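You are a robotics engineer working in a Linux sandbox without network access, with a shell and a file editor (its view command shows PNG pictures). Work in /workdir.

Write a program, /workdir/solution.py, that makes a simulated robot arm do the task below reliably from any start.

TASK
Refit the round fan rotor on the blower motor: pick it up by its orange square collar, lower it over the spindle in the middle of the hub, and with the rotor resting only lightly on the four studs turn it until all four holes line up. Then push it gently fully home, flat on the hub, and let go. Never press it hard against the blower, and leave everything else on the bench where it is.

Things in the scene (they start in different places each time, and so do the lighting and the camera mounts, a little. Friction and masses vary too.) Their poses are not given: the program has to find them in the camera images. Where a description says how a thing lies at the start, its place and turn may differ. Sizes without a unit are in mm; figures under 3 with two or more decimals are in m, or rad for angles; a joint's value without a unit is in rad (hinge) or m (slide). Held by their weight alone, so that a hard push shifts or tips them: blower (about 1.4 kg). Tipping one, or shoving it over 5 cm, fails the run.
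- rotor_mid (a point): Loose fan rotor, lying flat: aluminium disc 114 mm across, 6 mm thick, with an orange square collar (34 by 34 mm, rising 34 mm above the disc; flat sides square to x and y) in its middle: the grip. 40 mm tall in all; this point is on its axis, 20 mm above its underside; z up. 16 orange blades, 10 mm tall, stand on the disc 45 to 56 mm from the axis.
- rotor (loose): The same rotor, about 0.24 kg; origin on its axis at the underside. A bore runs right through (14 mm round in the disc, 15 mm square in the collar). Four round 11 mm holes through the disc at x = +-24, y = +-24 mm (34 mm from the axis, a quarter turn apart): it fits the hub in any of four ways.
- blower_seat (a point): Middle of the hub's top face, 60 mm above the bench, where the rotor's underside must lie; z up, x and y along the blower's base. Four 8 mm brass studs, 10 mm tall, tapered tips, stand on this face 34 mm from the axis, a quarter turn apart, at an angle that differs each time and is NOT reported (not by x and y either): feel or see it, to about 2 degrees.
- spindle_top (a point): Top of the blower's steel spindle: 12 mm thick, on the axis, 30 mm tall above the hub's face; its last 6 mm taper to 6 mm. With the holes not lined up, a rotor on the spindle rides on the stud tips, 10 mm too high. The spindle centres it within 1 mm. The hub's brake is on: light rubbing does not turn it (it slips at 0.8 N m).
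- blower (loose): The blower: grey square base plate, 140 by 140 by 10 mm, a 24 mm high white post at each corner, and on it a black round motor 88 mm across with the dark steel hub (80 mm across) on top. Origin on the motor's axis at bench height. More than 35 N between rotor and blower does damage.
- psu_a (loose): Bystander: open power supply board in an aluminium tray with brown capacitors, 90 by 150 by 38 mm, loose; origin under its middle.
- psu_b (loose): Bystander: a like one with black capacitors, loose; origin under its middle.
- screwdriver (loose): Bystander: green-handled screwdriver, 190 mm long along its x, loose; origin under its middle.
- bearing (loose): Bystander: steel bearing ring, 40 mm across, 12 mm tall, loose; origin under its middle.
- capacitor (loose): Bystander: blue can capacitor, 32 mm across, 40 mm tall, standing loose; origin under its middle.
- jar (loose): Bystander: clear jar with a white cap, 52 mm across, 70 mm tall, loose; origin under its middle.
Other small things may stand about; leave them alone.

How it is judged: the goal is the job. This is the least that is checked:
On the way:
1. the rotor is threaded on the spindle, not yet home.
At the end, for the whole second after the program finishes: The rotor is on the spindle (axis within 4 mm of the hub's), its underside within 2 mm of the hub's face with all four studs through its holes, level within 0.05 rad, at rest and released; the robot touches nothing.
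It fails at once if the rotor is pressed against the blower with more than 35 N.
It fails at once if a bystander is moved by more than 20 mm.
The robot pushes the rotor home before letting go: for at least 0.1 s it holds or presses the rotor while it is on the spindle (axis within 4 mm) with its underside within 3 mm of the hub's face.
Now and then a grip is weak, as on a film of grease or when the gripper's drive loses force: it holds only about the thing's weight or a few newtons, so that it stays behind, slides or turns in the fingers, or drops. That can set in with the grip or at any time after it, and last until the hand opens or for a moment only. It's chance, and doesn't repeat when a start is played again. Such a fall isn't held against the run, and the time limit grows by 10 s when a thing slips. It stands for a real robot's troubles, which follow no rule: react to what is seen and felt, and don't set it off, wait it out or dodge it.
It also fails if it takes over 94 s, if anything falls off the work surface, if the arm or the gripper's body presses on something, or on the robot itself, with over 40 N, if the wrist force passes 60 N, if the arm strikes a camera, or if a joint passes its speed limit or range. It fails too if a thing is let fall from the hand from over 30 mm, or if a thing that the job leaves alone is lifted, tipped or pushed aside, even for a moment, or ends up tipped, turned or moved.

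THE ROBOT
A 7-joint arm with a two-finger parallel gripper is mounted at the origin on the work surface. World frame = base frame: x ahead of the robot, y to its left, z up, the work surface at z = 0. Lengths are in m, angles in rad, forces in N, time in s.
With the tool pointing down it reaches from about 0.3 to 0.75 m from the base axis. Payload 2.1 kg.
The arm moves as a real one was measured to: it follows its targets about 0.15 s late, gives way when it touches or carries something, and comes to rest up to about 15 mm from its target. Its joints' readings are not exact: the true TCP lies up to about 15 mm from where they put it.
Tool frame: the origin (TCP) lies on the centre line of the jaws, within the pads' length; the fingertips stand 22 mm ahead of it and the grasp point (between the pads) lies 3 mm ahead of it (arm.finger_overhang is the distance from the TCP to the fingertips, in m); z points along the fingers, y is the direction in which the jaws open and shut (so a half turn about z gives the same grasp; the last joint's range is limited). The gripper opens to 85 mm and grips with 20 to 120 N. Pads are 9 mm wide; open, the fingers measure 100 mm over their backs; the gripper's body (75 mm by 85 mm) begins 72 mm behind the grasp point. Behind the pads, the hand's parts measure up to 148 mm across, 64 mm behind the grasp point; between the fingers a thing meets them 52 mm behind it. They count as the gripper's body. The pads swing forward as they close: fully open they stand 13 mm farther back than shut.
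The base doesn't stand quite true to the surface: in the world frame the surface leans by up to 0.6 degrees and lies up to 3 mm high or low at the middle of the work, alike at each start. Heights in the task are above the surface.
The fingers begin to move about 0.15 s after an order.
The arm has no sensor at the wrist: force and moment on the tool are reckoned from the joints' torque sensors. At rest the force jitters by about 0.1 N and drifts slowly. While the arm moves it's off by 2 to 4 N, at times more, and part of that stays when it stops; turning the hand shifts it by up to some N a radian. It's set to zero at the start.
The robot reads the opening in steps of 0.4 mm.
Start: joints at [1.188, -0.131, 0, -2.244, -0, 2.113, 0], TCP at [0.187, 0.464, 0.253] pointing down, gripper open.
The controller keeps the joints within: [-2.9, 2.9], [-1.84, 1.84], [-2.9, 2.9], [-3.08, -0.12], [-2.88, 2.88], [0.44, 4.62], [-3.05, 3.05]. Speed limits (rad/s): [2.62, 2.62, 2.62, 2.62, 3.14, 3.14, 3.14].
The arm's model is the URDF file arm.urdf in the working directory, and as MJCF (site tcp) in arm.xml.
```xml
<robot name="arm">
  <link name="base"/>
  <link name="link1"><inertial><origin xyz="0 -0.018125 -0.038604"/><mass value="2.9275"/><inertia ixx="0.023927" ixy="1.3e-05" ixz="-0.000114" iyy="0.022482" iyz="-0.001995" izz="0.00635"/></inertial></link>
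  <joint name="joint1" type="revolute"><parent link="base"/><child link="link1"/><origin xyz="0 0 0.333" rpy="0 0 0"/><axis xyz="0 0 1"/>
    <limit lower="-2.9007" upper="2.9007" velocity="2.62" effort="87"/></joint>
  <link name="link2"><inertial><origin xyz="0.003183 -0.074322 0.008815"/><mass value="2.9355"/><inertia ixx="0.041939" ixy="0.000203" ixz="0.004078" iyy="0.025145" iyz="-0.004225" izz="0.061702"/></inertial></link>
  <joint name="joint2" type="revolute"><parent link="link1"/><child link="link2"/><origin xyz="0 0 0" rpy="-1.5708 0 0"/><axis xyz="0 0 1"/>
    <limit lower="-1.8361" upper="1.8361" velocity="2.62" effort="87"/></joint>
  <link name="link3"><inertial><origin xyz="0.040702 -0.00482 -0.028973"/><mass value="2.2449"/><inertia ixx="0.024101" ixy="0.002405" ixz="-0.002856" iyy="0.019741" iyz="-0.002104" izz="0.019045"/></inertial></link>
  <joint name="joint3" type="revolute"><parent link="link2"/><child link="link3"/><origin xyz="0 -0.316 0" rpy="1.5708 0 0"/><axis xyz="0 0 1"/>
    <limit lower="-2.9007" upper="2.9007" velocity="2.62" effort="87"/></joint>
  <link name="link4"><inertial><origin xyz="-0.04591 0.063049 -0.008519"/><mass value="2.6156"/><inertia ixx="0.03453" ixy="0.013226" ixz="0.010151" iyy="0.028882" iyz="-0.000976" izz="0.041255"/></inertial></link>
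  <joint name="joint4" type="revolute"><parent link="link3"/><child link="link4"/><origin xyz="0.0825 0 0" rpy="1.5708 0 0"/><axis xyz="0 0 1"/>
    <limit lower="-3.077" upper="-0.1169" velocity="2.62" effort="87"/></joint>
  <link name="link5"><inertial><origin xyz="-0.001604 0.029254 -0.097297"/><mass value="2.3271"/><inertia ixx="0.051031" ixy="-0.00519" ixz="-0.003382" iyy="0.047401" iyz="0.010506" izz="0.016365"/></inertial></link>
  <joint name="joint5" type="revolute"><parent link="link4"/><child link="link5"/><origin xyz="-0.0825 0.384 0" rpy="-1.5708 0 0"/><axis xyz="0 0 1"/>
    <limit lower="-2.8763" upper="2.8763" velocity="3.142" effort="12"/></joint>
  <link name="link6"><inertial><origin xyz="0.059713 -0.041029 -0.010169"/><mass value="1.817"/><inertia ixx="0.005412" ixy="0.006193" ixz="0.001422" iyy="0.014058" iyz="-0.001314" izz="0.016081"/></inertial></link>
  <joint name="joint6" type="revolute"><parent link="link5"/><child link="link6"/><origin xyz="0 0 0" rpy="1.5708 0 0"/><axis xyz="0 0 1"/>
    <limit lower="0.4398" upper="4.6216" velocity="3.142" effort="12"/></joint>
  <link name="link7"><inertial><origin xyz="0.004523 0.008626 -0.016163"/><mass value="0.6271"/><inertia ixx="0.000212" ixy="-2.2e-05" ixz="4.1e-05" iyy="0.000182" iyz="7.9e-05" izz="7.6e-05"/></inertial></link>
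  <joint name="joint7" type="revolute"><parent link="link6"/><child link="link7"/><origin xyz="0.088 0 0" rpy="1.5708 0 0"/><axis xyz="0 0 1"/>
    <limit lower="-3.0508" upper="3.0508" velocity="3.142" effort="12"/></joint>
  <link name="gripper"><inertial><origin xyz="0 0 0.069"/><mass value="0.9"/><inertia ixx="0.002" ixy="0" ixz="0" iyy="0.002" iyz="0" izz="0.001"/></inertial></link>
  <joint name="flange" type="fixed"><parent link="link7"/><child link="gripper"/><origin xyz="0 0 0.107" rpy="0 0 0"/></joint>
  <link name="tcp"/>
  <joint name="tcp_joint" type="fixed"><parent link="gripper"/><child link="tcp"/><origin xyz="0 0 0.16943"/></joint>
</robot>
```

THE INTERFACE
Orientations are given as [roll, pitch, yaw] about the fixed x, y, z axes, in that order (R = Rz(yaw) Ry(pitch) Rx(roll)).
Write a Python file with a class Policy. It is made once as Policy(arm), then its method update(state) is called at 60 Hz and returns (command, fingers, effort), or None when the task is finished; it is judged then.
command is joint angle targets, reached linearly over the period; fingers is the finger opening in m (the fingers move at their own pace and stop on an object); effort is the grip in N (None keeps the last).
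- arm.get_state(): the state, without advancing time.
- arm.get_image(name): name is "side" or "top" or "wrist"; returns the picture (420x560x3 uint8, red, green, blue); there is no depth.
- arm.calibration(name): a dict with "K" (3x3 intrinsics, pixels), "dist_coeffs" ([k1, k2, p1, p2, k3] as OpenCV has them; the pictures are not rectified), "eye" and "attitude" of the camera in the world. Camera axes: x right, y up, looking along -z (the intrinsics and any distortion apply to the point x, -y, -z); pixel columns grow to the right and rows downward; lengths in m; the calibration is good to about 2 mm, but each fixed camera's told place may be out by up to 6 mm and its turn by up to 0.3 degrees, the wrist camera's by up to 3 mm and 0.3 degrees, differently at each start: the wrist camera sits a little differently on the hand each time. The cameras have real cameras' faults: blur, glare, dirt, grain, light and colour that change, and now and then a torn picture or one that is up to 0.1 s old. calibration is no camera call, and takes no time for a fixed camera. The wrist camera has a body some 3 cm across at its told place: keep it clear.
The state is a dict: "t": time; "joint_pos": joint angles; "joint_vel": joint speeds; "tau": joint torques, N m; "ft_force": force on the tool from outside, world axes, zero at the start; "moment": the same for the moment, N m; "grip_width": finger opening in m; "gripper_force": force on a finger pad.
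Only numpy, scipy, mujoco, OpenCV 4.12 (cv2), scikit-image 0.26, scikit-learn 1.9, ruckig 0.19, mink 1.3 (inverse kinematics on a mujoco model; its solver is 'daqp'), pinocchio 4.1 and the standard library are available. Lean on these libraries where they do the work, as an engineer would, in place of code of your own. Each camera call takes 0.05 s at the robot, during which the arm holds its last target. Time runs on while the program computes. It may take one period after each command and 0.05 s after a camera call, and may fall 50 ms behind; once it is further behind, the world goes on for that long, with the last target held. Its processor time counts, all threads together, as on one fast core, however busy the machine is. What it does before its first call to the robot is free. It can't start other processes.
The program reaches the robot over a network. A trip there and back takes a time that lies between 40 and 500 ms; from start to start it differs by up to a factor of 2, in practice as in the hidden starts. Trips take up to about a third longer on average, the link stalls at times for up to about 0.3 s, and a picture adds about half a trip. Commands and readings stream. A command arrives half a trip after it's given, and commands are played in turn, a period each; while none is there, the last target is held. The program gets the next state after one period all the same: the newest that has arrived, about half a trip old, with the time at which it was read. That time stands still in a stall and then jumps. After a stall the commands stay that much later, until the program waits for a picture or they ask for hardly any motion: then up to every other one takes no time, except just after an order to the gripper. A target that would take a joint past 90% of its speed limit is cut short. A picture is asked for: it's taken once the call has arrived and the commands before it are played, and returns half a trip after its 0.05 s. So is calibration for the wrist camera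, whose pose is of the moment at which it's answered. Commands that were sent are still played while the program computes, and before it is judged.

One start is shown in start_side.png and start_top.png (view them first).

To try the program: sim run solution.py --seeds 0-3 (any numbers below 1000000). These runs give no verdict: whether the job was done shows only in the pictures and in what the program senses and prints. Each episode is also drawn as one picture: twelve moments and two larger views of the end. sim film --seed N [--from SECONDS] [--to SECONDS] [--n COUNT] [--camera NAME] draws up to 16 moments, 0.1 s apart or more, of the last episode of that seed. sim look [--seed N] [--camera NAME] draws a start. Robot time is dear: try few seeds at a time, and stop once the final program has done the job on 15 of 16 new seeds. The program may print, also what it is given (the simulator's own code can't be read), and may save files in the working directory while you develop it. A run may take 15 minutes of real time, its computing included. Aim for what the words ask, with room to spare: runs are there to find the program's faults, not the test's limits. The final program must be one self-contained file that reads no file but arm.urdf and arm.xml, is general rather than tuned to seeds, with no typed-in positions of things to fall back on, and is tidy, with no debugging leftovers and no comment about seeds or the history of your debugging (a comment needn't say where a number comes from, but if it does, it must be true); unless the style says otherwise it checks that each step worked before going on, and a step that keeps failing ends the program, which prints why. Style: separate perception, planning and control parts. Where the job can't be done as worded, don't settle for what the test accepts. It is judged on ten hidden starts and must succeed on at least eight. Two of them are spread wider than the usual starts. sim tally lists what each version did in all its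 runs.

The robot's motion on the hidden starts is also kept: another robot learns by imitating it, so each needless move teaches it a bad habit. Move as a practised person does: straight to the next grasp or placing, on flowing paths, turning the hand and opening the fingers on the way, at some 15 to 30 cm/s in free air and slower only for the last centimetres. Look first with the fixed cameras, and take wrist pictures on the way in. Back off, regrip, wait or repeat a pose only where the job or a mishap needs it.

```bash
cd /workdir; ls -la; cat arm.xml; sim --help; nproc
```

View /workdir/start_side.png

View /workdir/start_top.png

```text
total 624
drwxr-xr-x  3 agent agent   4096 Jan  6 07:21 .
drwxr-xr-x 23 root  root    4096 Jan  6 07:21 ..
-rw-r--r--  1 agent agent   3549 Jan  1  1970 arm.urdf
-rw-r--r--  1 agent agent   2522 Jan  1  1970 arm.xml
drwxr-xr-x  2 agent agent   4096 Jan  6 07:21 pics
-rw-r--r--  1 agent agent 327289 Jan  1  1970 start_side.png
-rw-r--r--  1 agent agent 287263 Jan  1  1970 start_top.png
<mujoco model="arm">
  <compiler angle="radian" eulerseq="XYZ"/>
  <worldbody>
    <body name="link1" pos="0 0 0.333" euler="0 0 0">
      <joint name="joint1" axis="0 0 1" range="-2.9007 2.9007" armature="0.135"/>
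      <inertial pos="0 -0.018125 -0.038604" mass="2.9275" fullinertia="0.023927 0.022482 0.00635 1.3e-05 -0.000114 -0.001995"/>
      <body name="link2" pos="0 0 0" euler="-1.5708 0 0">
        <joint name="joint2" axis="0 0 1" range="-1.8361 1.8361" armature="0.271"/>
        <inertial pos="0.003183 -0.074322 0.008815" mass="2.9355" fullinertia="0.041939 0.025145 0.061702 0.000203 0.004078 -0.004225"/>
        <body name="link3" pos="0 -0.316 0" euler="1.5708 0 0">
          <joint name="joint3" axis="0 0 1" range="-2.9007 2.9007" armature="0.0984"/>
          <inertial pos="0.040702 -0.00482 -0.028973" mass="2.2449" fullinertia="0.024101 0.019741 0.019045 0.002405 -0.002856 -0.002104"/>
          <body name="link4" pos="0.0825 0 0" euler="1.5708 0 0">
            <joint name="joint4" axis="0 0 1" range="-3.077 -0.1169" armature="0.0771"/>
            <inertial pos="-0.04591 0.063049 -0.008519" mass="2.6156" fullinertia="0.03453 0.028882 0.041255 0.013226 0.010151 -0.000976"/>
            <body name="link5" pos="-0.0825 0.384 0" euler="-1.5708 0 0">
              <joint name="joint5" axis="0 0 1" range="-2.8763 2.8763" armature="0.0378"/>
              <inertial pos="-0.001604 0.029254 -0.097297" mass="2.3271" fullinertia="0.051031 0.047401 0.016365 -0.00519 -0.003382 0.010506"/>
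              <body name="link6" pos="0 0 0" euler="1.5708 0 0">
                <joint name="joint6" axis="0 0 1" range="0.4398 4.6216" armature="0.0402"/>
                <inertial pos="0.059713 -0.041029 -0.010169" mass="1.817" fullinertia="0.005412 0.014058 0.016081 0.006193 0.001422 -0.001314"/>
                <body name="link7" pos="0.088 0 0" euler="1.5708 0 0">
                  <joint name="joint7" axis="0 0 1" range="-3.0508 3.0508" armature="0.0228"/>
                  <inertial pos="0.004523 0.008626 -0.016163" mass="0.6271" fullinertia="0.000212 0.000182 7.6e-05 -2.2e-05 4.1e-05 7.9e-05"/>
                  <body name="gripper" pos="0 0 0.107" euler="0 0 0">
                    <inertial pos="0 0 0.069" mass="0.9" diaginertia="0.002 0.002 0.001"/>
                    <site name="tcp" pos="0 0 0.16943"/>
                  </body>
                </body>
              </body>
            </body>
          </body>
        </body>
      </body>
    </body>
  </worldbody>
</mujoco>usage: sim [-h] {run,look,film,tally} ...

positional arguments:
  {run,look,film,tally}

options:
  -h, --help            show this help message and exit
4
```

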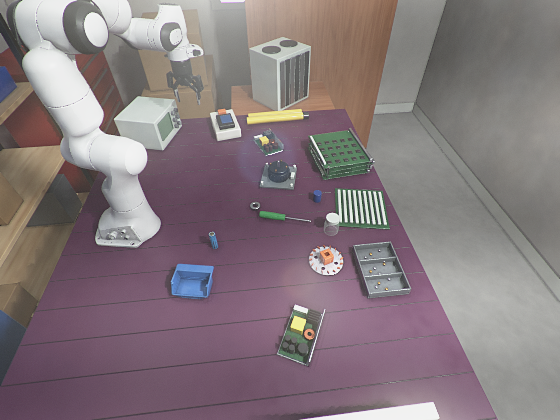

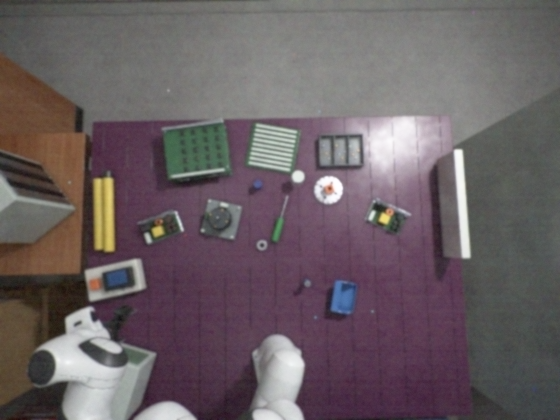

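```bash
cd /workdir; sim run --help; sim look --help; sim film --help; sim tally --help; ls pics; which python python3; python3 -V; python3 -c "import matplotlib; print(matplotlib.__version__)"
```

```text
usage: sim run [-h] [--seeds SEEDS] [--film] program

positional arguments:
  program

options:
  -h, --help     show this help message and exit
  --seeds SEEDS
  --film
usage: sim look [-h] [--seed SEED] [--camera CAMERA]

options:
  -h, --help       show this help message and exit
  --seed SEED
  --camera CAMERA
usage: sim film [-h] [--seed SEED] [--from START] [--to STOP] [--n N]
                [--camera CAMERA]

options:
  -h, --help       show this help message and exit
  --seed SEED
  --from START
  --to STOP
  --n N
  --camera CAMERA
usage: sim tally [-h] [program]

positional arguments:
  program

options:
  -h, --help  show this help message and exit
/bin/python
/bin/python3
Python 3.13.15
Traceback (most recent call last):
  File "<string>", line 1, in <module>
    import matplotlib; print(matplotlib.__version__)
    ^^^^^^^^^^^^^^^^^
ModuleNotFoundError: No module named 'matplotlib'
```

```bash
cd /workdir; for s in 1 2 3 4 5 6; do sim look --seed $s --camera top; done; sim look --seed 1 --camera wrist; sim look --seed 1; ls -la pics
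```

```text
picture: /workdir/pics/look_1.png
picture: /workdir/pics/look_2.png
picture: /workdir/pics/look_3.png
picture: /workdir/pics/look_4.png
picture: /workdir/pics/look_5.png
picture: /workdir/pics/look_6.png
picture: /workdir/pics/look_7.png
picture: /workdir/pics/look_8.png
total 2248
drwxr-xr-x 2 agent agent   4096 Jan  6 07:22 .
drwxr-xr-x 3 agent agent   4096 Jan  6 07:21 ..
-rw-r--r-- 1 agent agent 257682 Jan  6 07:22 look_1.png
-rw-r--r-- 1 agent agent 284635 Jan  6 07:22 look_2.png
-rw-r--r-- 1 agent agent 271495 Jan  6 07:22 look_3.png
-rw-r--r-- 1 agent agent 264985 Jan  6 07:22 look_4.png
-rw-r--r-- 1 agent agent 263801 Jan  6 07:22 look_5.png
-rw-r--r-- 1 agent agent 292741 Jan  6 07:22 look_6.png
-rw-r--r-- 1 agent agent 284038 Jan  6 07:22 look_7.png
-rw-r--r-- 1 agent agent 359456 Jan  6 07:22 look_8.png
```

```bash
cd /workdir; python3 -c "
import cv2,numpy as np
ims=[cv2.imread(f'pics/look_{i}.png') for i in range(1,9)]
print([i.shape for i in ims])
ims=[cv2.resize(i,(560,420)) for i in ims]+[np.zeros((420,560,3),np.uint8)]
cv2.imwrite('m.png',np.vstack([np.hstack(ims[i:i+3]) for i in (0,3,6)]))"
```

View /workdir/m.png

```text
[(420, 560, 3), (420, 560, 3), (420, 560, 3), (420, 560, 3), (420, 560, 3), (420, 560, 3), (420, 560, 3), (420, 560, 3)]
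```

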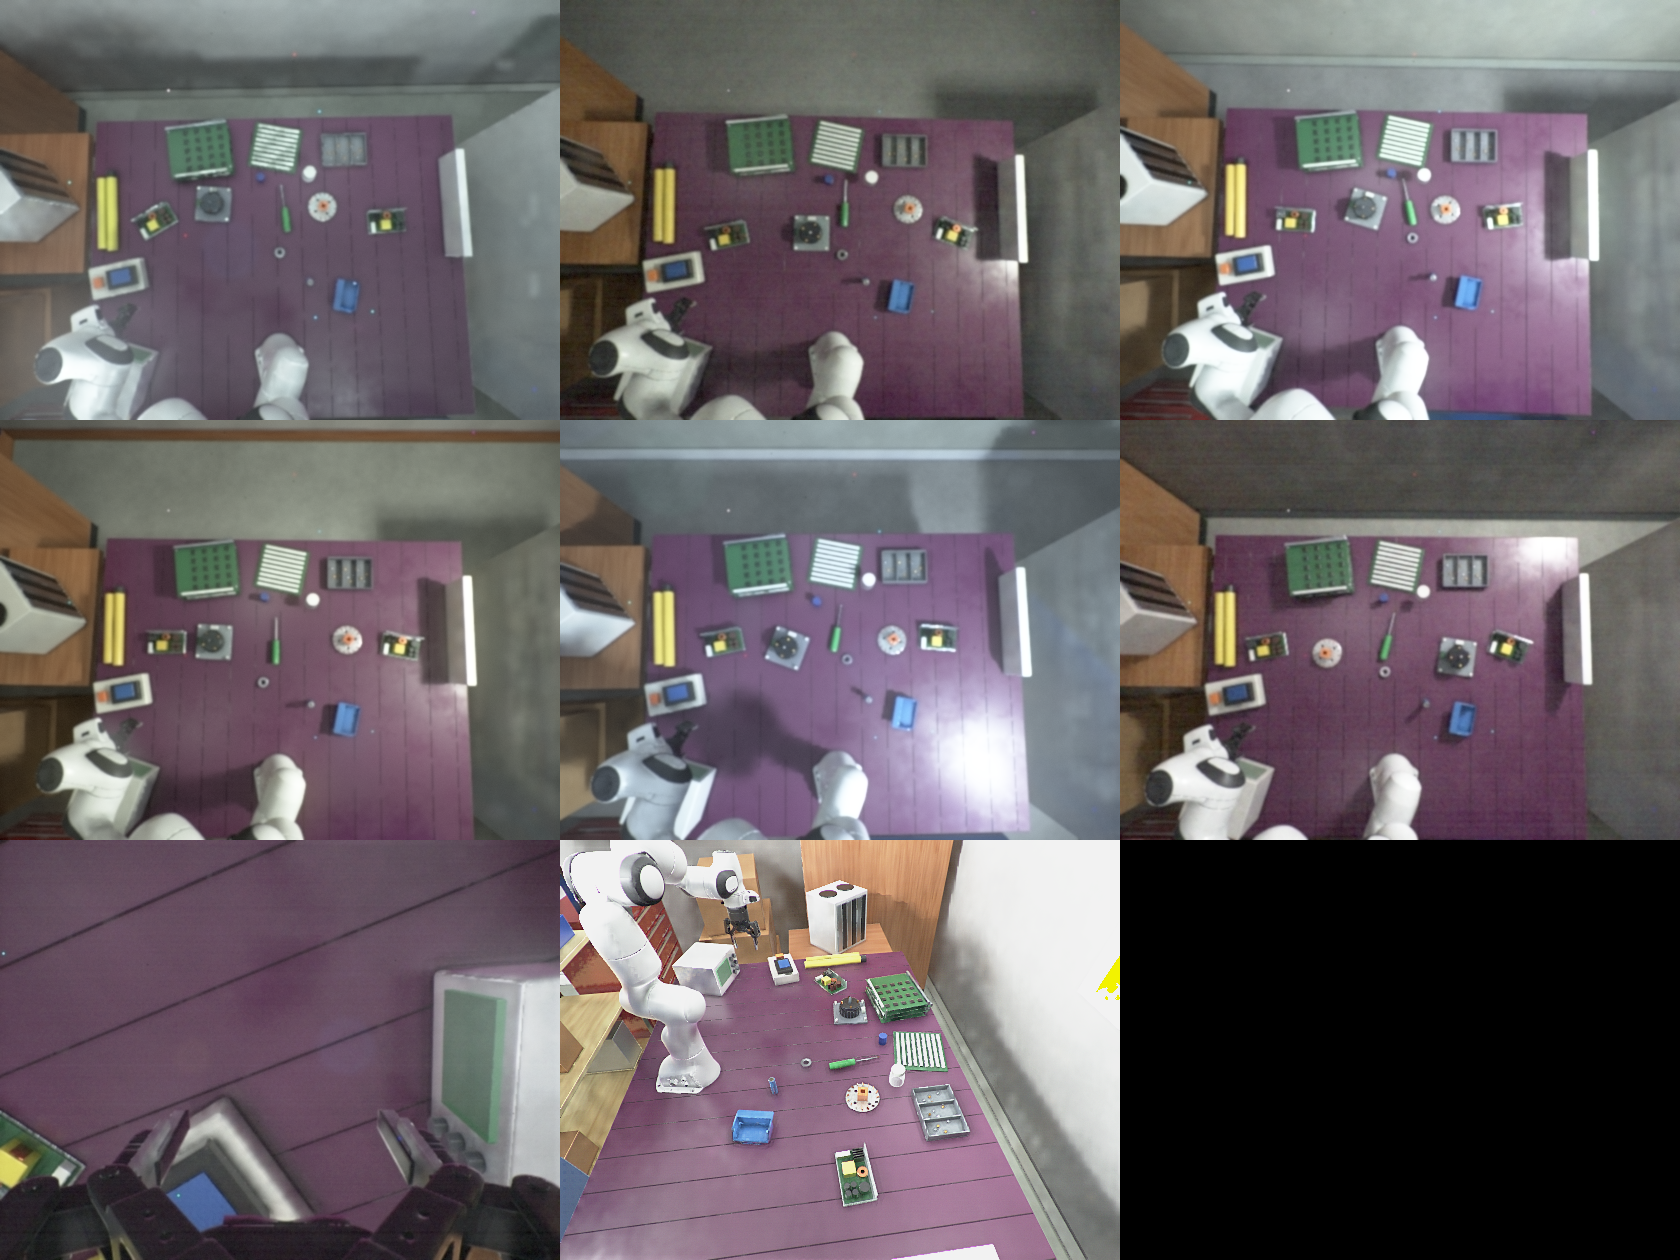

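```bash
cd /workdir; mkdir -p dev data; cat > dev/probe.py <<'E'
import numpy as np, pickle, time, os, glob
class Policy:
    def __init__(s, arm):
        s.arm=arm; s.n=0
        print([a for a in dir(arm) if not a.startswith('_')], arm.finger_overhang)
        d={}
        st=arm.get_state(); print(st)
        for c in ('top','side','wrist'):
            d[c]=(arm.get_image(c),arm.calibration(c)); print(c,d[c][1], arm.get_state()['t'])
        d['st']=st
        pickle.dump(d,open(f'/workdir/data/probe{len(glob.glob("/workdir/data/probe*"))}.pkl','wb'))
        s.q=st['joint_pos']
    def update(s,st):
        s.n+=1
        print(s.n,st['t'])
        if s.n>12: return None
        return s.q,0.085,None
E
sim run dev/probe.py --seeds 1
```

```text
seed 1: ran (2.38 s)
  peaks (forces smoothed over 0.04 s; joint_speed as a share of its limit): {'wrist_N': 0.08, 'joint_speed': 0.0}
  printed:
    ['MotionError', 'calibration', 'finger_overhang', 'get_image', 'get_state'] 0.022
    {'t': 0.0, 'joint_pos': array([ 1.18800028e+00, -1.28155329e-01,  2.27609803e-05, -2.24305431e+00,
            3.73313339e-07,  2.11277615e+00, -5.84741955e-07]), 'joint_vel': array([-0.00291775, -0.00014034,  0.00352512,  0.00260045,  0.00178394,
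            0.00316925,  0.00150005]), 'tau': array([ -0.20748606, -27.01391605,  -0.31307621,  23.44277506,
             0.69876164,   2.45374468,  -0.05113719]), 'ft_force': array([0., 0., 0.]), 'moment': array([ 0.00231449, -0.00529545,  0.00156671]), 'gripper_force': 0.0, 'grip_width': 0.085376}
    top {'K': array([[305.87666667,   0.        , 279.66333333],
           [  0.        , 305.87666667, 215.77666667],
           [  0.        ,   0.        ,   1.        ]]), 'dist_coeffs': array([0., 0., 0., 0., 0.]), 'eye': array([ 0.42052044, -0.00507695,  1.24039733]), 'attitude': array([ 0.08724149,  0.00207976, -1.59092921])} 0.1667
    side {'K': array([[320.55625,   0.     , 281.67   ],
           [  0.     , 320.6525 , 203.83875],
           [  0.     ,   0.     ,   1.     ]]), 'dist_coeffs': array([-0.0326 ,  0.03686, -0.00016, -0.00024, -0.01284]), 'eye': array([ 0.44900978, -0.80644301,  0.8967535 ]), 'attitude': array([ 0.77678962,  0.02758299, -0.12315653])} 0.3833
    wrist {'K': array([[378.35 ,   0.   , 280.375],
           [  0.   , 378.175, 209.85 ],
           [  0.   ,   0.   ,   1.   ]]), 'dist_coeffs': array([-0.028 ,  0.0185,  0.    ,  0.    ,  0.    ]), 'eye': array([0.1632037 , 0.39577156, 0.40194206]), 'attitude': array([-2.58932462e-01,  5.88287007e-05,  2.75902783e+00])} 0.75
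    1 0.75
    2 0.7667
    3 0.775
    4 0.7917
    5 0.8083
    6 0.825
    7 0.8417
    8 0.85
    9 0.8667
    10 0.9
    11 0.9167
    12 0.9333
    13 0.9417
seed 1 drawn, picture: /workdir/pics/film_1_1.png
1 run
```

```bash
cd /workdir; cat > dev/common.py <<'E'
import numpy as np, cv2, pickle, mujoco
from scipy.spatial.transform import Rotation as Rot
def camR(c): return Rot.from_euler('xyz',c['attitude']).as_matrix()@np.diag([1,-1,-1.])
def back(c,px,z):
    n=cv2.undistortPoints(np.array(px,float).reshape(-1,1,2),c['K'],c['dist_coeffs']).reshape(-1,2)
    d=np.c_[n,np.ones(len(n))]@camR(c).T
    return c['eye']+d*((z-c['eye'][2])/d[:,2])[:,None]
m=mujoco.MjModel.from_xml_path('/workdir/arm.xml'); dd=mujoco.MjData(m)
def fk(q):
    dd.qpos[:]=q; mujoco.mj_kinematics(m,dd); return dd.site_xpos[0].copy(), dd.site_xmat[0].reshape(3,3).copy()
E
cd dev; python3 -c "
from common import *
d=pickle.load(open('../data/probe0.pkl','rb'))
print(back(d['top'][1],[212,204],.06),back(d['top'][1],[322,206],.02))
print(back(d['side'][1],[289,166],.06),back(d['side'][1],[302,255],.02))
p,R=fk(d['st']['joint_pos']);c=d['wrist'][1]
print(p,R,R.T@(c['eye']-p),R.T@camR(c))
a=cv2.resize(d['top'][0][140:270,130:420],None,fx=4,fy=4,interpolation=cv2.INTER_CUBIC)
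b=cv2.resize(d['side'][0][130:300,150:440],None,fx=4,fy=4,interpolation=cv2.INTER_CUBIC)
cv2.imwrite('../m.png',np.vstack([a,b])[...,::-1])
"
```

View /workdir/m.png

```text
[[0.57509714 0.25744195 0.06      ]] [[ 0.56323388 -0.17543437  0.02      ]]
[[0.58417877 0.22631528 0.06      ]] [[ 0.56836589 -0.19373273  0.02      ]]
[0.1867824  0.46391379 0.25214485] [[ 3.73492592e-01  9.27632820e-01 -7.97221777e-04]
 [ 9.27630733e-01 -3.73493443e-01 -1.96745424e-03]
 [-2.12283223e-03 -4.69783883e-06 -9.99997747e-01]] [-0.07233529  0.0035776  -0.149644  ] [[-2.07198458e-04  9.66118120e-01  2.58100243e-01]
 [-9.99999976e-01 -2.16687967e-04  8.32125392e-06]
 [ 6.39665310e-05 -2.58100235e-01  9.66118142e-01]]
```

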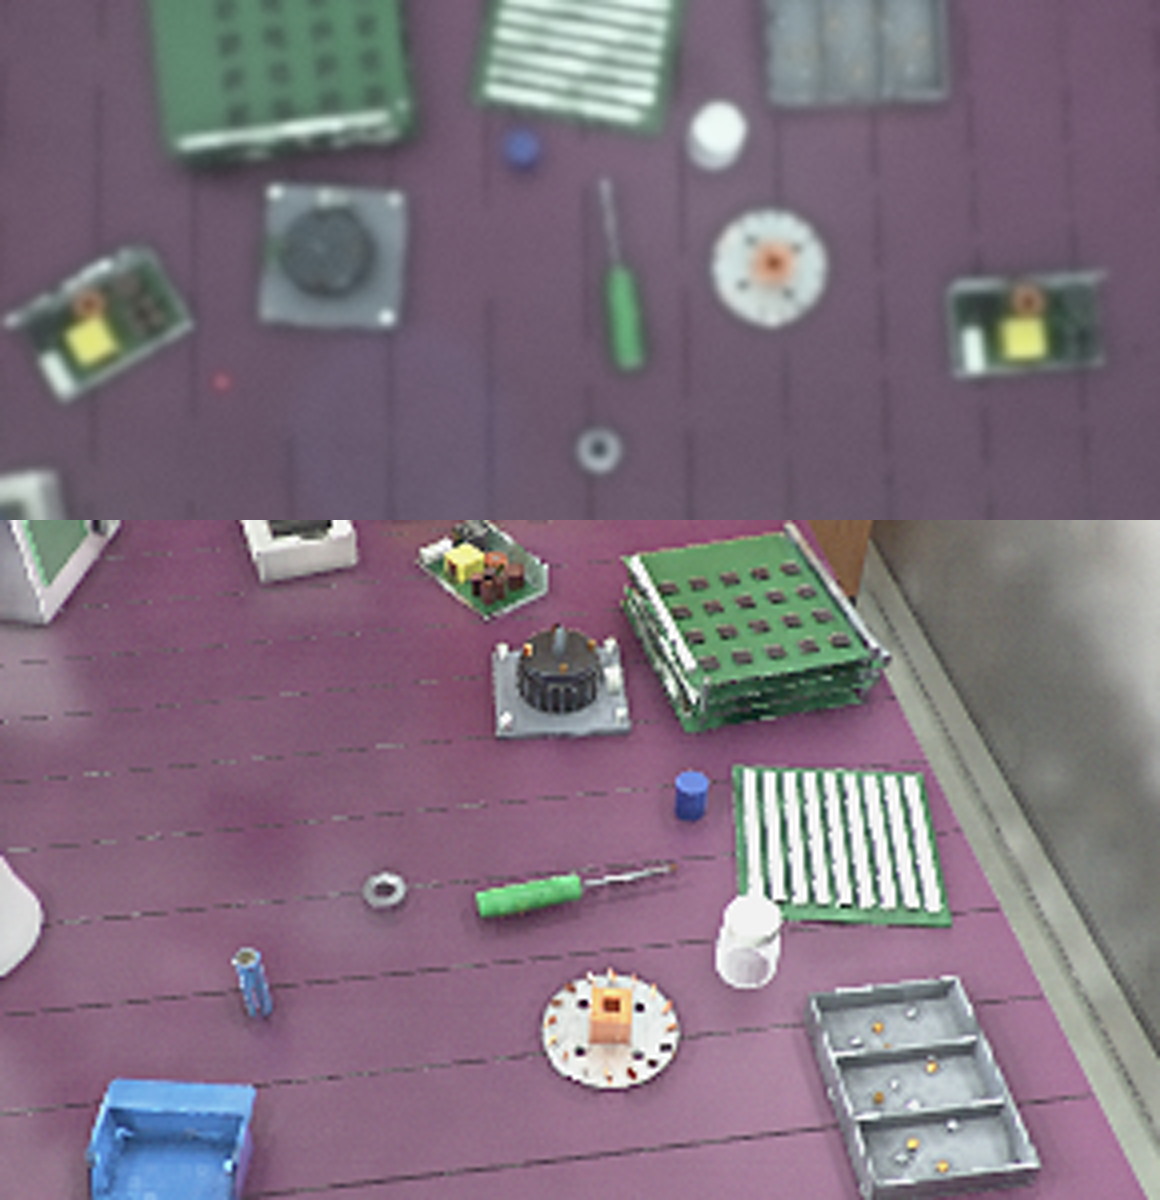

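```bash
cd /workdir; cat > dev/probe2.py <<'E'
import numpy as np, pickle, mujoco
from scipy.spatial.transform import Rotation as Rot
m=mujoco.MjModel.from_xml_path('arm.xml'); dd=mujoco.MjData(m)
def fk(q):
    dd.qpos[:]=q; mujoco.mj_kinematics(m,dd); mujoco.mj_comPos(m,dd); return dd.site_xpos[0].copy(), dd.site_xmat[0].reshape(3,3).copy()
def ik(q,p,yaw):
    Rd=Rot.from_euler('xyz',[np.pi,0,yaw]).as_matrix(); q=q.copy()
    for _ in range(3):
        pp,R=fk(q); J=np.zeros((6,7)); mujoco.mj_jacSite(m,dd,J[:3],J[3:],0)
        e=np.r_[p-pp,Rot.from_matrix(Rd@R.T).as_rotvec()]
        J[:,2]=0
        q+=np.linalg.lstsq(J,e,rcond=None)[0]
    return q
class Policy:
    def __init__(s, arm):
        s.arm=arm; s.st=arm.get_state(); s.q=s.st['joint_pos'].copy(); p,R=fk(s.q)
        s.x=np.r_[p,np.arctan2(R[1,0],R[0,0])]; s.w=.085; s.log=[]; s.pics=[]; s.g=s.run(); s.I=np.zeros(7)
    def update(s,st):
        s.st=st
        try: next(s.g)
        except StopIteration:
            pickle.dump((s.log,s.pics),open('/workdir/data/p2.pkl','wb')); return None
        s.q=ik(s.q,s.x[:3],s.x[3]); s.log.append((st,s.q+s.I,s.x.copy(),s.w))
        return s.q+s.I,s.w,60
    def go(s,x,T,wait=.7):
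        a=s.x.copy(); n=int(T*60)
        for i in range(n):
            u=(i+1)/n; s.x=a+(np.array(x)-a)*(10*u**3-15*u**4+6*u**5); yield
        for i in range(int(wait*60)): yield
    def pic(s,cams=('wrist',)):
        for c in cams: s.pics.append((c,s.arm.get_image(c),s.arm.calibration(c),s.arm.get_state()))
    def run(s):
        B=np.array([.58,.245]); Rr=np.array([.565,-.183]); y=-.15
        yield from s.go([B[0],B[1],.25,y],2.2); s.pic()
        yield from s.go([B[0]+.04,B[1],.16,y],1); s.pic(('wrist','top','side'))
        yield from s.go([Rr[0],Rr[1],.15,y],2.2); s.pic(('wrist','top','side'))
        yield from s.go([Rr[0],Rr[1],.09,y],.8); s.pic()
        yield from s.go([Rr[0],Rr[1],.08,y],.5); s.pic()
E
sim run dev/probe2.py --seeds 1; cd dev; cat > show.py <<'E'
from common import *
import sys
np.set_printoptions(precision=4,suppress=True,linewidth=200)
log,pics=pickle.load(open(sys.argv[1],'rb'))
ims=[]
for c,im,cal,st in pics:
    ims.append(im)
    if c=='wrist':
        p,R=fk(st['joint_pos']); print(p,R.T@(cal['eye']-p),Rot.from_matrix(R.T@camR(cal)).as_euler('xyz'))
while len(ims)%3: ims.append(ims[0]*0)
cv2.imwrite('../m.png',np.vstack([np.hstack(ims[i:i+3]) for i in range(0,len(ims),3)])[...,::-1])
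for st,q,x,w in log[::10]:
    p,R=fk(st['joint_pos']); print('%.2f'%st['t'],x,np.round((p-x[:3])*1e3,1),np.round((st['joint_pos']-q)*1e3,1),np.round(st['ft_force'],1),'%.4f %.1f'%(st['grip_width'],st['gripper_force']))
E
python3 show.py ../data/p2.pkl
```

View /workdir/m.png

```text
seed 1: ran (14.14 s)
  peaks (forces smoothed over 0.04 s; joint_speed as a share of its limit): {'wrist_N': 1.1, 'joint_speed': 0.27}
seed 1 drawn, picture: /workdir/pics/film_2_1.png
1 run
[0.5822 0.2455 0.2471] [-0.0723  0.0036 -0.1496] [-0.2611 -0.0001 -1.571 ]
[0.6176 0.2435 0.1576] [-0.0723  0.0036 -0.1496] [-0.2611 -0.0001 -1.571 ]
[ 0.5599 -0.1811  0.149 ] [-0.0723  0.0036 -0.1496] [-0.2611 -0.0001 -1.571 ]
[ 0.5631 -0.1826  0.0855] [-0.0723  0.0036 -0.1496] [-0.2611 -0.0001 -1.571 ]
[ 0.563  -0.1826  0.0788] [-0.0723  0.0036 -0.1496] [-0.2611 -0.0001 -1.571 ]
0.00 [0.1868 0.4639 0.2521 1.188 ] [-0.  0.  0.] [ 0.   1.5  0.   2.2  0.  -2.8 -0. ] [0. 0. 0.] 0.0854 0.0
0.12 [0.1888 0.4628 0.2521 1.1812] [-2.   1.1  0. ] [ 4.5  2.4  0.   3.2  0.  -2.9 -2.3] [ 0.2 -0.  -0. ] 0.0854 0.0
0.27 [0.1991 0.4571 0.2521 1.1462] [-12.3   6.8  -0.1] [ 28.    6.4  -0.    7.4   0.   -3.5 -13.8] [-0.3  0.6 -0.2] 0.0850 0.0
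0.45 [0.2215 0.4446 0.252  1.07  ] [-33.4  18.7  -0.2] [ 76.7  12.1  -0.   13.6   0.   -4.4 -38.6] [-1.   2.2  1. ] 0.0850 0.0
0.62 [0.2565 0.4251 0.2518 0.9507] [-55.2  32.4  -0.2] [130.4  12.5  -2.   14.    0.   -4.9 -77.1] [-0.4  1.2 -0.2] 0.0850 0.0
0.78 [0.3024 0.3995 0.2515 0.7944] [-74.8  44.5  -0.9] [ 181.2   -1.3   -7.2   -2.6    0.    -4.1 -119.2] [-1.4  2.5 -0.9] 0.0850 0.0
0.94 [0.3556 0.3699 0.2512 0.6137] [-89.5  52.   -0.8] [ 214.7  -37.   -12.   -42.6    0.    -0.3 -154.2] [-2.4  3.9 -0.1] 0.0850 0.0
1.12 [0.4112 0.339  0.2509 0.4243] [-97.4  49.4  -0.6] [ 217.6  -93.7  -16.3 -108.4    0.     8.8 -182.4] [-1.5  1.6 -0.7] 0.0850 0.0
1.28 [0.4643 0.3094 0.2506 0.2436] [-99.2  45.2   1.2] [ 201.3 -144.2  -18.8 -169.     0.    24.5 -203.3] [-2.8  0.8  1.1] 0.0850 0.0
1.45 [0.5102 0.2838 0.2504 0.0874] [-90.5  39.6   2. ] [ 168.7 -165.4  -19.9 -203.1    0.    45.6 -207.4] [-2.8  1.1 -0.3] 0.0850 0.0
1.62 [ 0.5453  0.2643  0.2502 -0.032 ] [-72.7  31.4   0.8] [ 127.9 -156.4  -20.1 -206.4    0.    67.5 -190.5] [-3.9  2.2  0.1] 0.0850 0.0
1.78 [ 0.5677  0.2518  0.2501 -0.1082] [-50.   22.4  -1.2] [  89.9 -126.2  -20.2 -181.2    0.    84.7 -156.3] [-4.9  0.9  0.1] 0.0850 0.0
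1.95 [ 0.578   0.2461  0.25   -0.1432] [-26.6  11.7  -2.4] [  55.1  -83.4  -20.2 -130.4    0.    81.8 -108.8] [-4.4  1.2 -0.3] 0.0850 0.0
2.11 [ 0.58   0.245  0.25  -0.15 ] [-8.3  2.6 -2.8] [ 29.3 -42.5 -20.2 -74.8   0.   64.  -66.9] [-4.1  0.4  0.5] 0.0850 0.0
2.27 [ 0.58   0.245  0.25  -0.15 ] [ 1.2 -0.9 -3.2] [ 17.8 -16.3 -19.7 -38.3   0.   49.4 -38.4] [-5.1  1.6  0.2] 0.0850 0.0
2.43 [ 0.58   0.245  0.25  -0.15 ] [ 2.5 -0.  -3.2] [ 16.6  -9.5 -18.1 -27.8   0.   42.9 -26.7] [-6.2  2.3 -0.4] 0.0850 0.0
2.62 [ 0.58   0.245  0.25  -0.15 ] [ 2.2  0.6 -2.9] [ 16.5  -9.4 -17.  -26.6   0.   40.8 -23.2] [-6.   1.9 -1. ] 0.0850 0.0
2.77 [ 0.58   0.245  0.25  -0.15 ] [ 2.2  0.5 -2.9] [ 16.4  -9.4 -17.  -26.6   0.   40.7 -23. ] [-6.5  1.9 -1.2] 0.0850 0.0
3.29 [ 0.5805  0.245   0.2488 -0.15  ] [ 1.6  0.5 -1.7] [ 16.7 -11.8 -17.  -26.8   0.   38.5 -22.5] [-6.3  2.3 -1.3] 0.0850 0.0
3.47 [ 0.5857  0.245   0.2372 -0.15  ] [-3.5  0.5  9.9] [ 19.8 -35.4 -17.  -30.3   0.   18.3 -19.4] [-6.4  2.1 -1.1] 0.0850 0.0
3.64 [ 0.5963  0.245   0.2134 -0.15  ] [-14.2  -0.1  31.7] [ 25.4 -83.2 -17.  -41.5   0.  -21.4 -13. ] [-4.9  1.1 -0.2] 0.0850 0.0
3.81 [ 0.6084  0.245   0.186  -0.15  ] [-26.4  -2.7  46.8] [  28.8 -123.6  -17.   -58.8    0.   -63.2   -6. ] [-6.4  2.3  0.9] 0.0850 0.0
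3.97 [ 0.6171  0.245   0.1664 -0.15  ] [-27.9  -4.2  42.8] [  27.2 -121.8  -17.   -67.9    0.   -62.7   -1.1] [-5.7  1.1  0.4] 0.0850 0.0
4.12 [ 0.62    0.245   0.1601 -0.15  ] [-19.6  -4.4  21.5] [ 22.  -75.8 -17.  -56.6   0.  -30.6   0.5] [-4.2 -0.1  1.3] 0.0850 0.0
4.30 [ 0.62   0.245  0.16  -0.15 ] [-8.6 -3.6 -1.2] [ 16.9 -17.1 -17.  -27.3   0.   -2.7   0.5] [-5.6  1.6  0.3] 0.0850 0.0
4.45 [ 0.62   0.245  0.16  -0.15 ] [-4.4 -2.6 -4.8] [ 16.1  -1.1 -17.  -12.1   0.   -0.6   0.5] [-5.9 -0.4 -1.2] 0.0850 0.0
4.64 [ 0.62   0.245  0.16  -0.15 ] [-2.4 -1.5 -2.4] [ 16.1  -0.9 -16.6  -6.6   0.   -0.6   0.5] [-6.   0.3  0.3] 0.0850 0.0
4.80 [ 0.62   0.245  0.16  -0.15 ] [-2.4 -1.5 -2.4] [ 16.1  -0.9 -16.6  -6.6   0.   -0.6   0.5] [-6.   0.9  0. ] 0.0850 0.0
5.75 [ 0.62    0.2448  0.16   -0.15  ] [-2.4 -1.3 -2.4] [ 16.4  -0.6 -16.6  -6.1   0.   -0.8   0.8] [-6.1  0.6  0.9] 0.0850 0.0
5.92 [ 0.6193  0.2397  0.1599 -0.15  ] [-1.7  3.8 -2.2] [ 23.1   6.6 -16.6   5.6   0.   -5.3   7.5] [-6.3  0.3  0.9] 0.0850 0.0
6.08 [ 0.6172  0.2236  0.1595 -0.15  ] [ 0.6 19.5 -1.9] [ 44.1  28.8 -16.6  41.6   0.  -19.1  29.3] [-5.4  1.   1.5] 0.0850 0.0
6.25 [ 0.6134  0.1936  0.1588 -0.15  ] [ 6.2 44.7 -1.2] [ 78.3  66.5 -16.6 102.2   0.  -42.   71.1] [-6.4  3.4  0.5] 0.0850 0.0
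6.42 [ 0.6078  0.1503  0.1578 -0.15  ] [13.8 70.9 -3.1] [116.4 110.8 -16.6 166.5   0.  -69.9 117.5] [-4.5  3.9 -0.2] 0.0850 0.0
6.58 [ 0.6009  0.0966  0.1565 -0.15  ] [19.3 92.5 -4.7] [153.5 135.  -16.6 199.3   0.  -89.2 158. ] [-4.1  3.5 -0.6] 0.0850 0.0
6.76 [ 0.5933  0.0371  0.1551 -0.15  ] [21.6 99.6 -3.6] [173.8 121.4 -16.9 179.3   0.  -86.6 180.5] [-4.4  1.3  1. ] 0.0850 0.0
6.92 [ 0.5856 -0.023   0.1537 -0.15  ] [ 21.  101.9  -2.6] [187.5  92.1 -18.1 136.    0.  -73.4 194.7] [-2.7  3.2 -0.1] 0.0850 0.0
7.09 [ 0.5785 -0.0783  0.1524 -0.15  ] [18.2 95.  -2.4] [183.   56.4 -19.6  82.7   0.  -54.4 189.9] [-4.9  3.1  0.5] 0.0850 0.0
7.26 [ 0.5726 -0.1239  0.1514 -0.15  ] [14.1 80.2 -2.2] [160.1  25.3 -20.3  36.9   0.  -36.8 166.7] [-4.   1.5  0. ] 0.0850 0.0
7.42 [ 0.5684 -0.1567  0.1506 -0.15  ] [ 9.9 62.1 -2.1] [128.2   7.3 -20.4  10.    0.  -25.1 134.3] [-6.6  1.5 -0.9] 0.0850 0.0
7.59 [ 0.566  -0.1755  0.1502 -0.15  ] [ 4.1 36.6 -1.6] [ 83.1  -1.3 -20.4  -2.    0.  -18.5  87.7] [-3.4  1.6 -0.8] 0.0850 0.0
7.75 [ 0.5651 -0.1824  0.15   -0.15  ] [-1.3 17.  -1.2] [ 48.1  -4.8 -20.4  -6.7   0.  -14.4  50.9] [-3.9  0.3  1.3] 0.0850 0.0
7.91 [ 0.565 -0.183  0.15  -0.15 ] [-4.8  3.9 -1. ] [ 24.8  -5.1 -20.1  -7.1   0.  -12.1  25.6] [-5.3  0.9 -0.6] 0.0850 0.0
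8.09 [ 0.565 -0.183  0.15  -0.15 ] [-5.6  0.5 -1. ] [ 16.5  -5.1 -17.8  -7.1   0.  -11.1  17.1] [-3.9  1.3  1.4] 0.0850 0.0
8.25 [ 0.565 -0.183  0.15  -0.15 ] [-5.1  1.8 -1. ] [ 16.5  -5.1 -15.6  -7.1   0.  -11.   17.1] [-4.8  2.2  0.5] 0.0850 0.0
8.42 [ 0.565 -0.183  0.15  -0.15 ] [-5.1  1.9 -1. ] [ 16.4  -5.1 -15.3  -7.1   0.  -11.   17.1] [-5.1  1.3  0.8] 0.0850 0.0
8.59 [ 0.565 -0.183  0.15  -0.15 ] [-5.1  1.9 -1. ] [ 16.3  -5.1 -15.3  -7.1   0.  -11.   17.1] [-5.1  1.2  0.8] 0.0850 0.0
9.55 [ 0.565 -0.183  0.145 -0.15 ] [-5.1  1.9  4. ] [ 16.3 -12.6 -15.3  -3.6   0.  -21.9  17.1] [-5.2  1.3  0.8] 0.0850 0.0
9.72 [ 0.565 -0.183  0.127 -0.15 ] [-5.1  1.9 21.9] [ 16.3 -40.6 -15.3   7.6   0.  -61.2  17.1] [-5.5  1.6  1.5] 0.0850 0.0
9.89 [ 0.565  -0.183   0.1045 -0.15  ] [-4.6  1.7 38.7] [ 16.3 -67.1 -15.3  17.9   0.  -99.6  17.1] [-6.   1.7  0.5] 0.0850 0.0
10.05 [ 0.565  -0.183   0.0915 -0.15  ] [-4.   1.4 34.1] [ 16.3 -59.2 -15.3  17.2   0.  -94.   17.1] [-2.8  1.4  2.4] 0.0850 0.0
10.21 [ 0.565 -0.183  0.09  -0.15 ] [-4.1  1.2 10.8] [ 16.3 -18.9 -15.3   9.4   0.  -48.9  17.1] [-4.6 -0.8 -1.4] 0.0850 0.0
10.38 [ 0.565 -0.183  0.09  -0.15 ] [-2.9  0.8 -4.2] [ 16.3  10.6 -15.3   9.    0.  -18.1  17.1] [-4.9  1.3  0.8] 0.0850 0.0
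10.56 [ 0.565 -0.183  0.09  -0.15 ] [-2.   0.5 -4.5] [ 16.3  11.8 -15.3   9.    0.  -13.6  17.1] [-4.5  2.4  1.2] 0.0850 0.0
10.71 [ 0.565 -0.183  0.09  -0.15 ] [-1.9  0.4 -4.5] [ 16.3  11.8 -15.3   9.    0.  -13.2  17.1] [-4.1  2.2  0.8] 0.0850 0.0
10.88 [ 0.565 -0.183  0.09  -0.15 ] [-1.9  0.4 -4.5] [ 16.3  11.8 -15.3   9.    0.  -13.2  17.1] [-4.   2.2  0.9] 0.0850 0.0
11.40 [ 0.565  -0.183   0.0874 -0.15  ] [-1.9  0.4 -1.8] [ 16.3   7.  -15.3   9.7   0.  -18.6  17.1] [-3.9  2.   1. ] 0.0850 0.0
11.57 [ 0.565  -0.183   0.0816 -0.15  ] [-1.9  0.4  3.9] [ 16.3  -3.6 -15.3  10.9   0.  -30.5  17.1] [-3.9  1.9  0.5] 0.0850 0.0
11.72 [ 0.565 -0.183  0.08  -0.15 ] [-1.9  0.5  5.4] [ 16.3  -6.4 -15.3  11.3   0.  -33.8  17.1] [-3.7  1.9  0.9] 0.0850 0.0
11.89 [ 0.565 -0.183  0.08  -0.15 ] [-2.3  0.6  1.9] [ 16.3  -0.2 -15.3  10.4   0.  -28.2  17.1] [-3.7  0.8  0.5] 0.0850 0.0
12.07 [ 0.565 -0.183  0.08  -0.15 ] [-2.2  0.5 -1.3] [ 16.3   5.9 -15.3  10.4   0.  -22.1  17.1] [-4.2 -0.6  1.3] 0.0850 0.0
12.23 [ 0.565 -0.183  0.08  -0.15 ] [-2.   0.4 -1.2] [ 16.3   6.  -15.3  10.4   0.  -21.2  17.1] [-4.6  0.3  1.3] 0.0850 0.0
12.40 [ 0.565 -0.183  0.08  -0.15 ] [-2.   0.4 -1.2] [ 16.3   6.  -15.3  10.4   0.  -21.1  17.1] [-4.5  0.   1.5] 0.0850 0.0
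```

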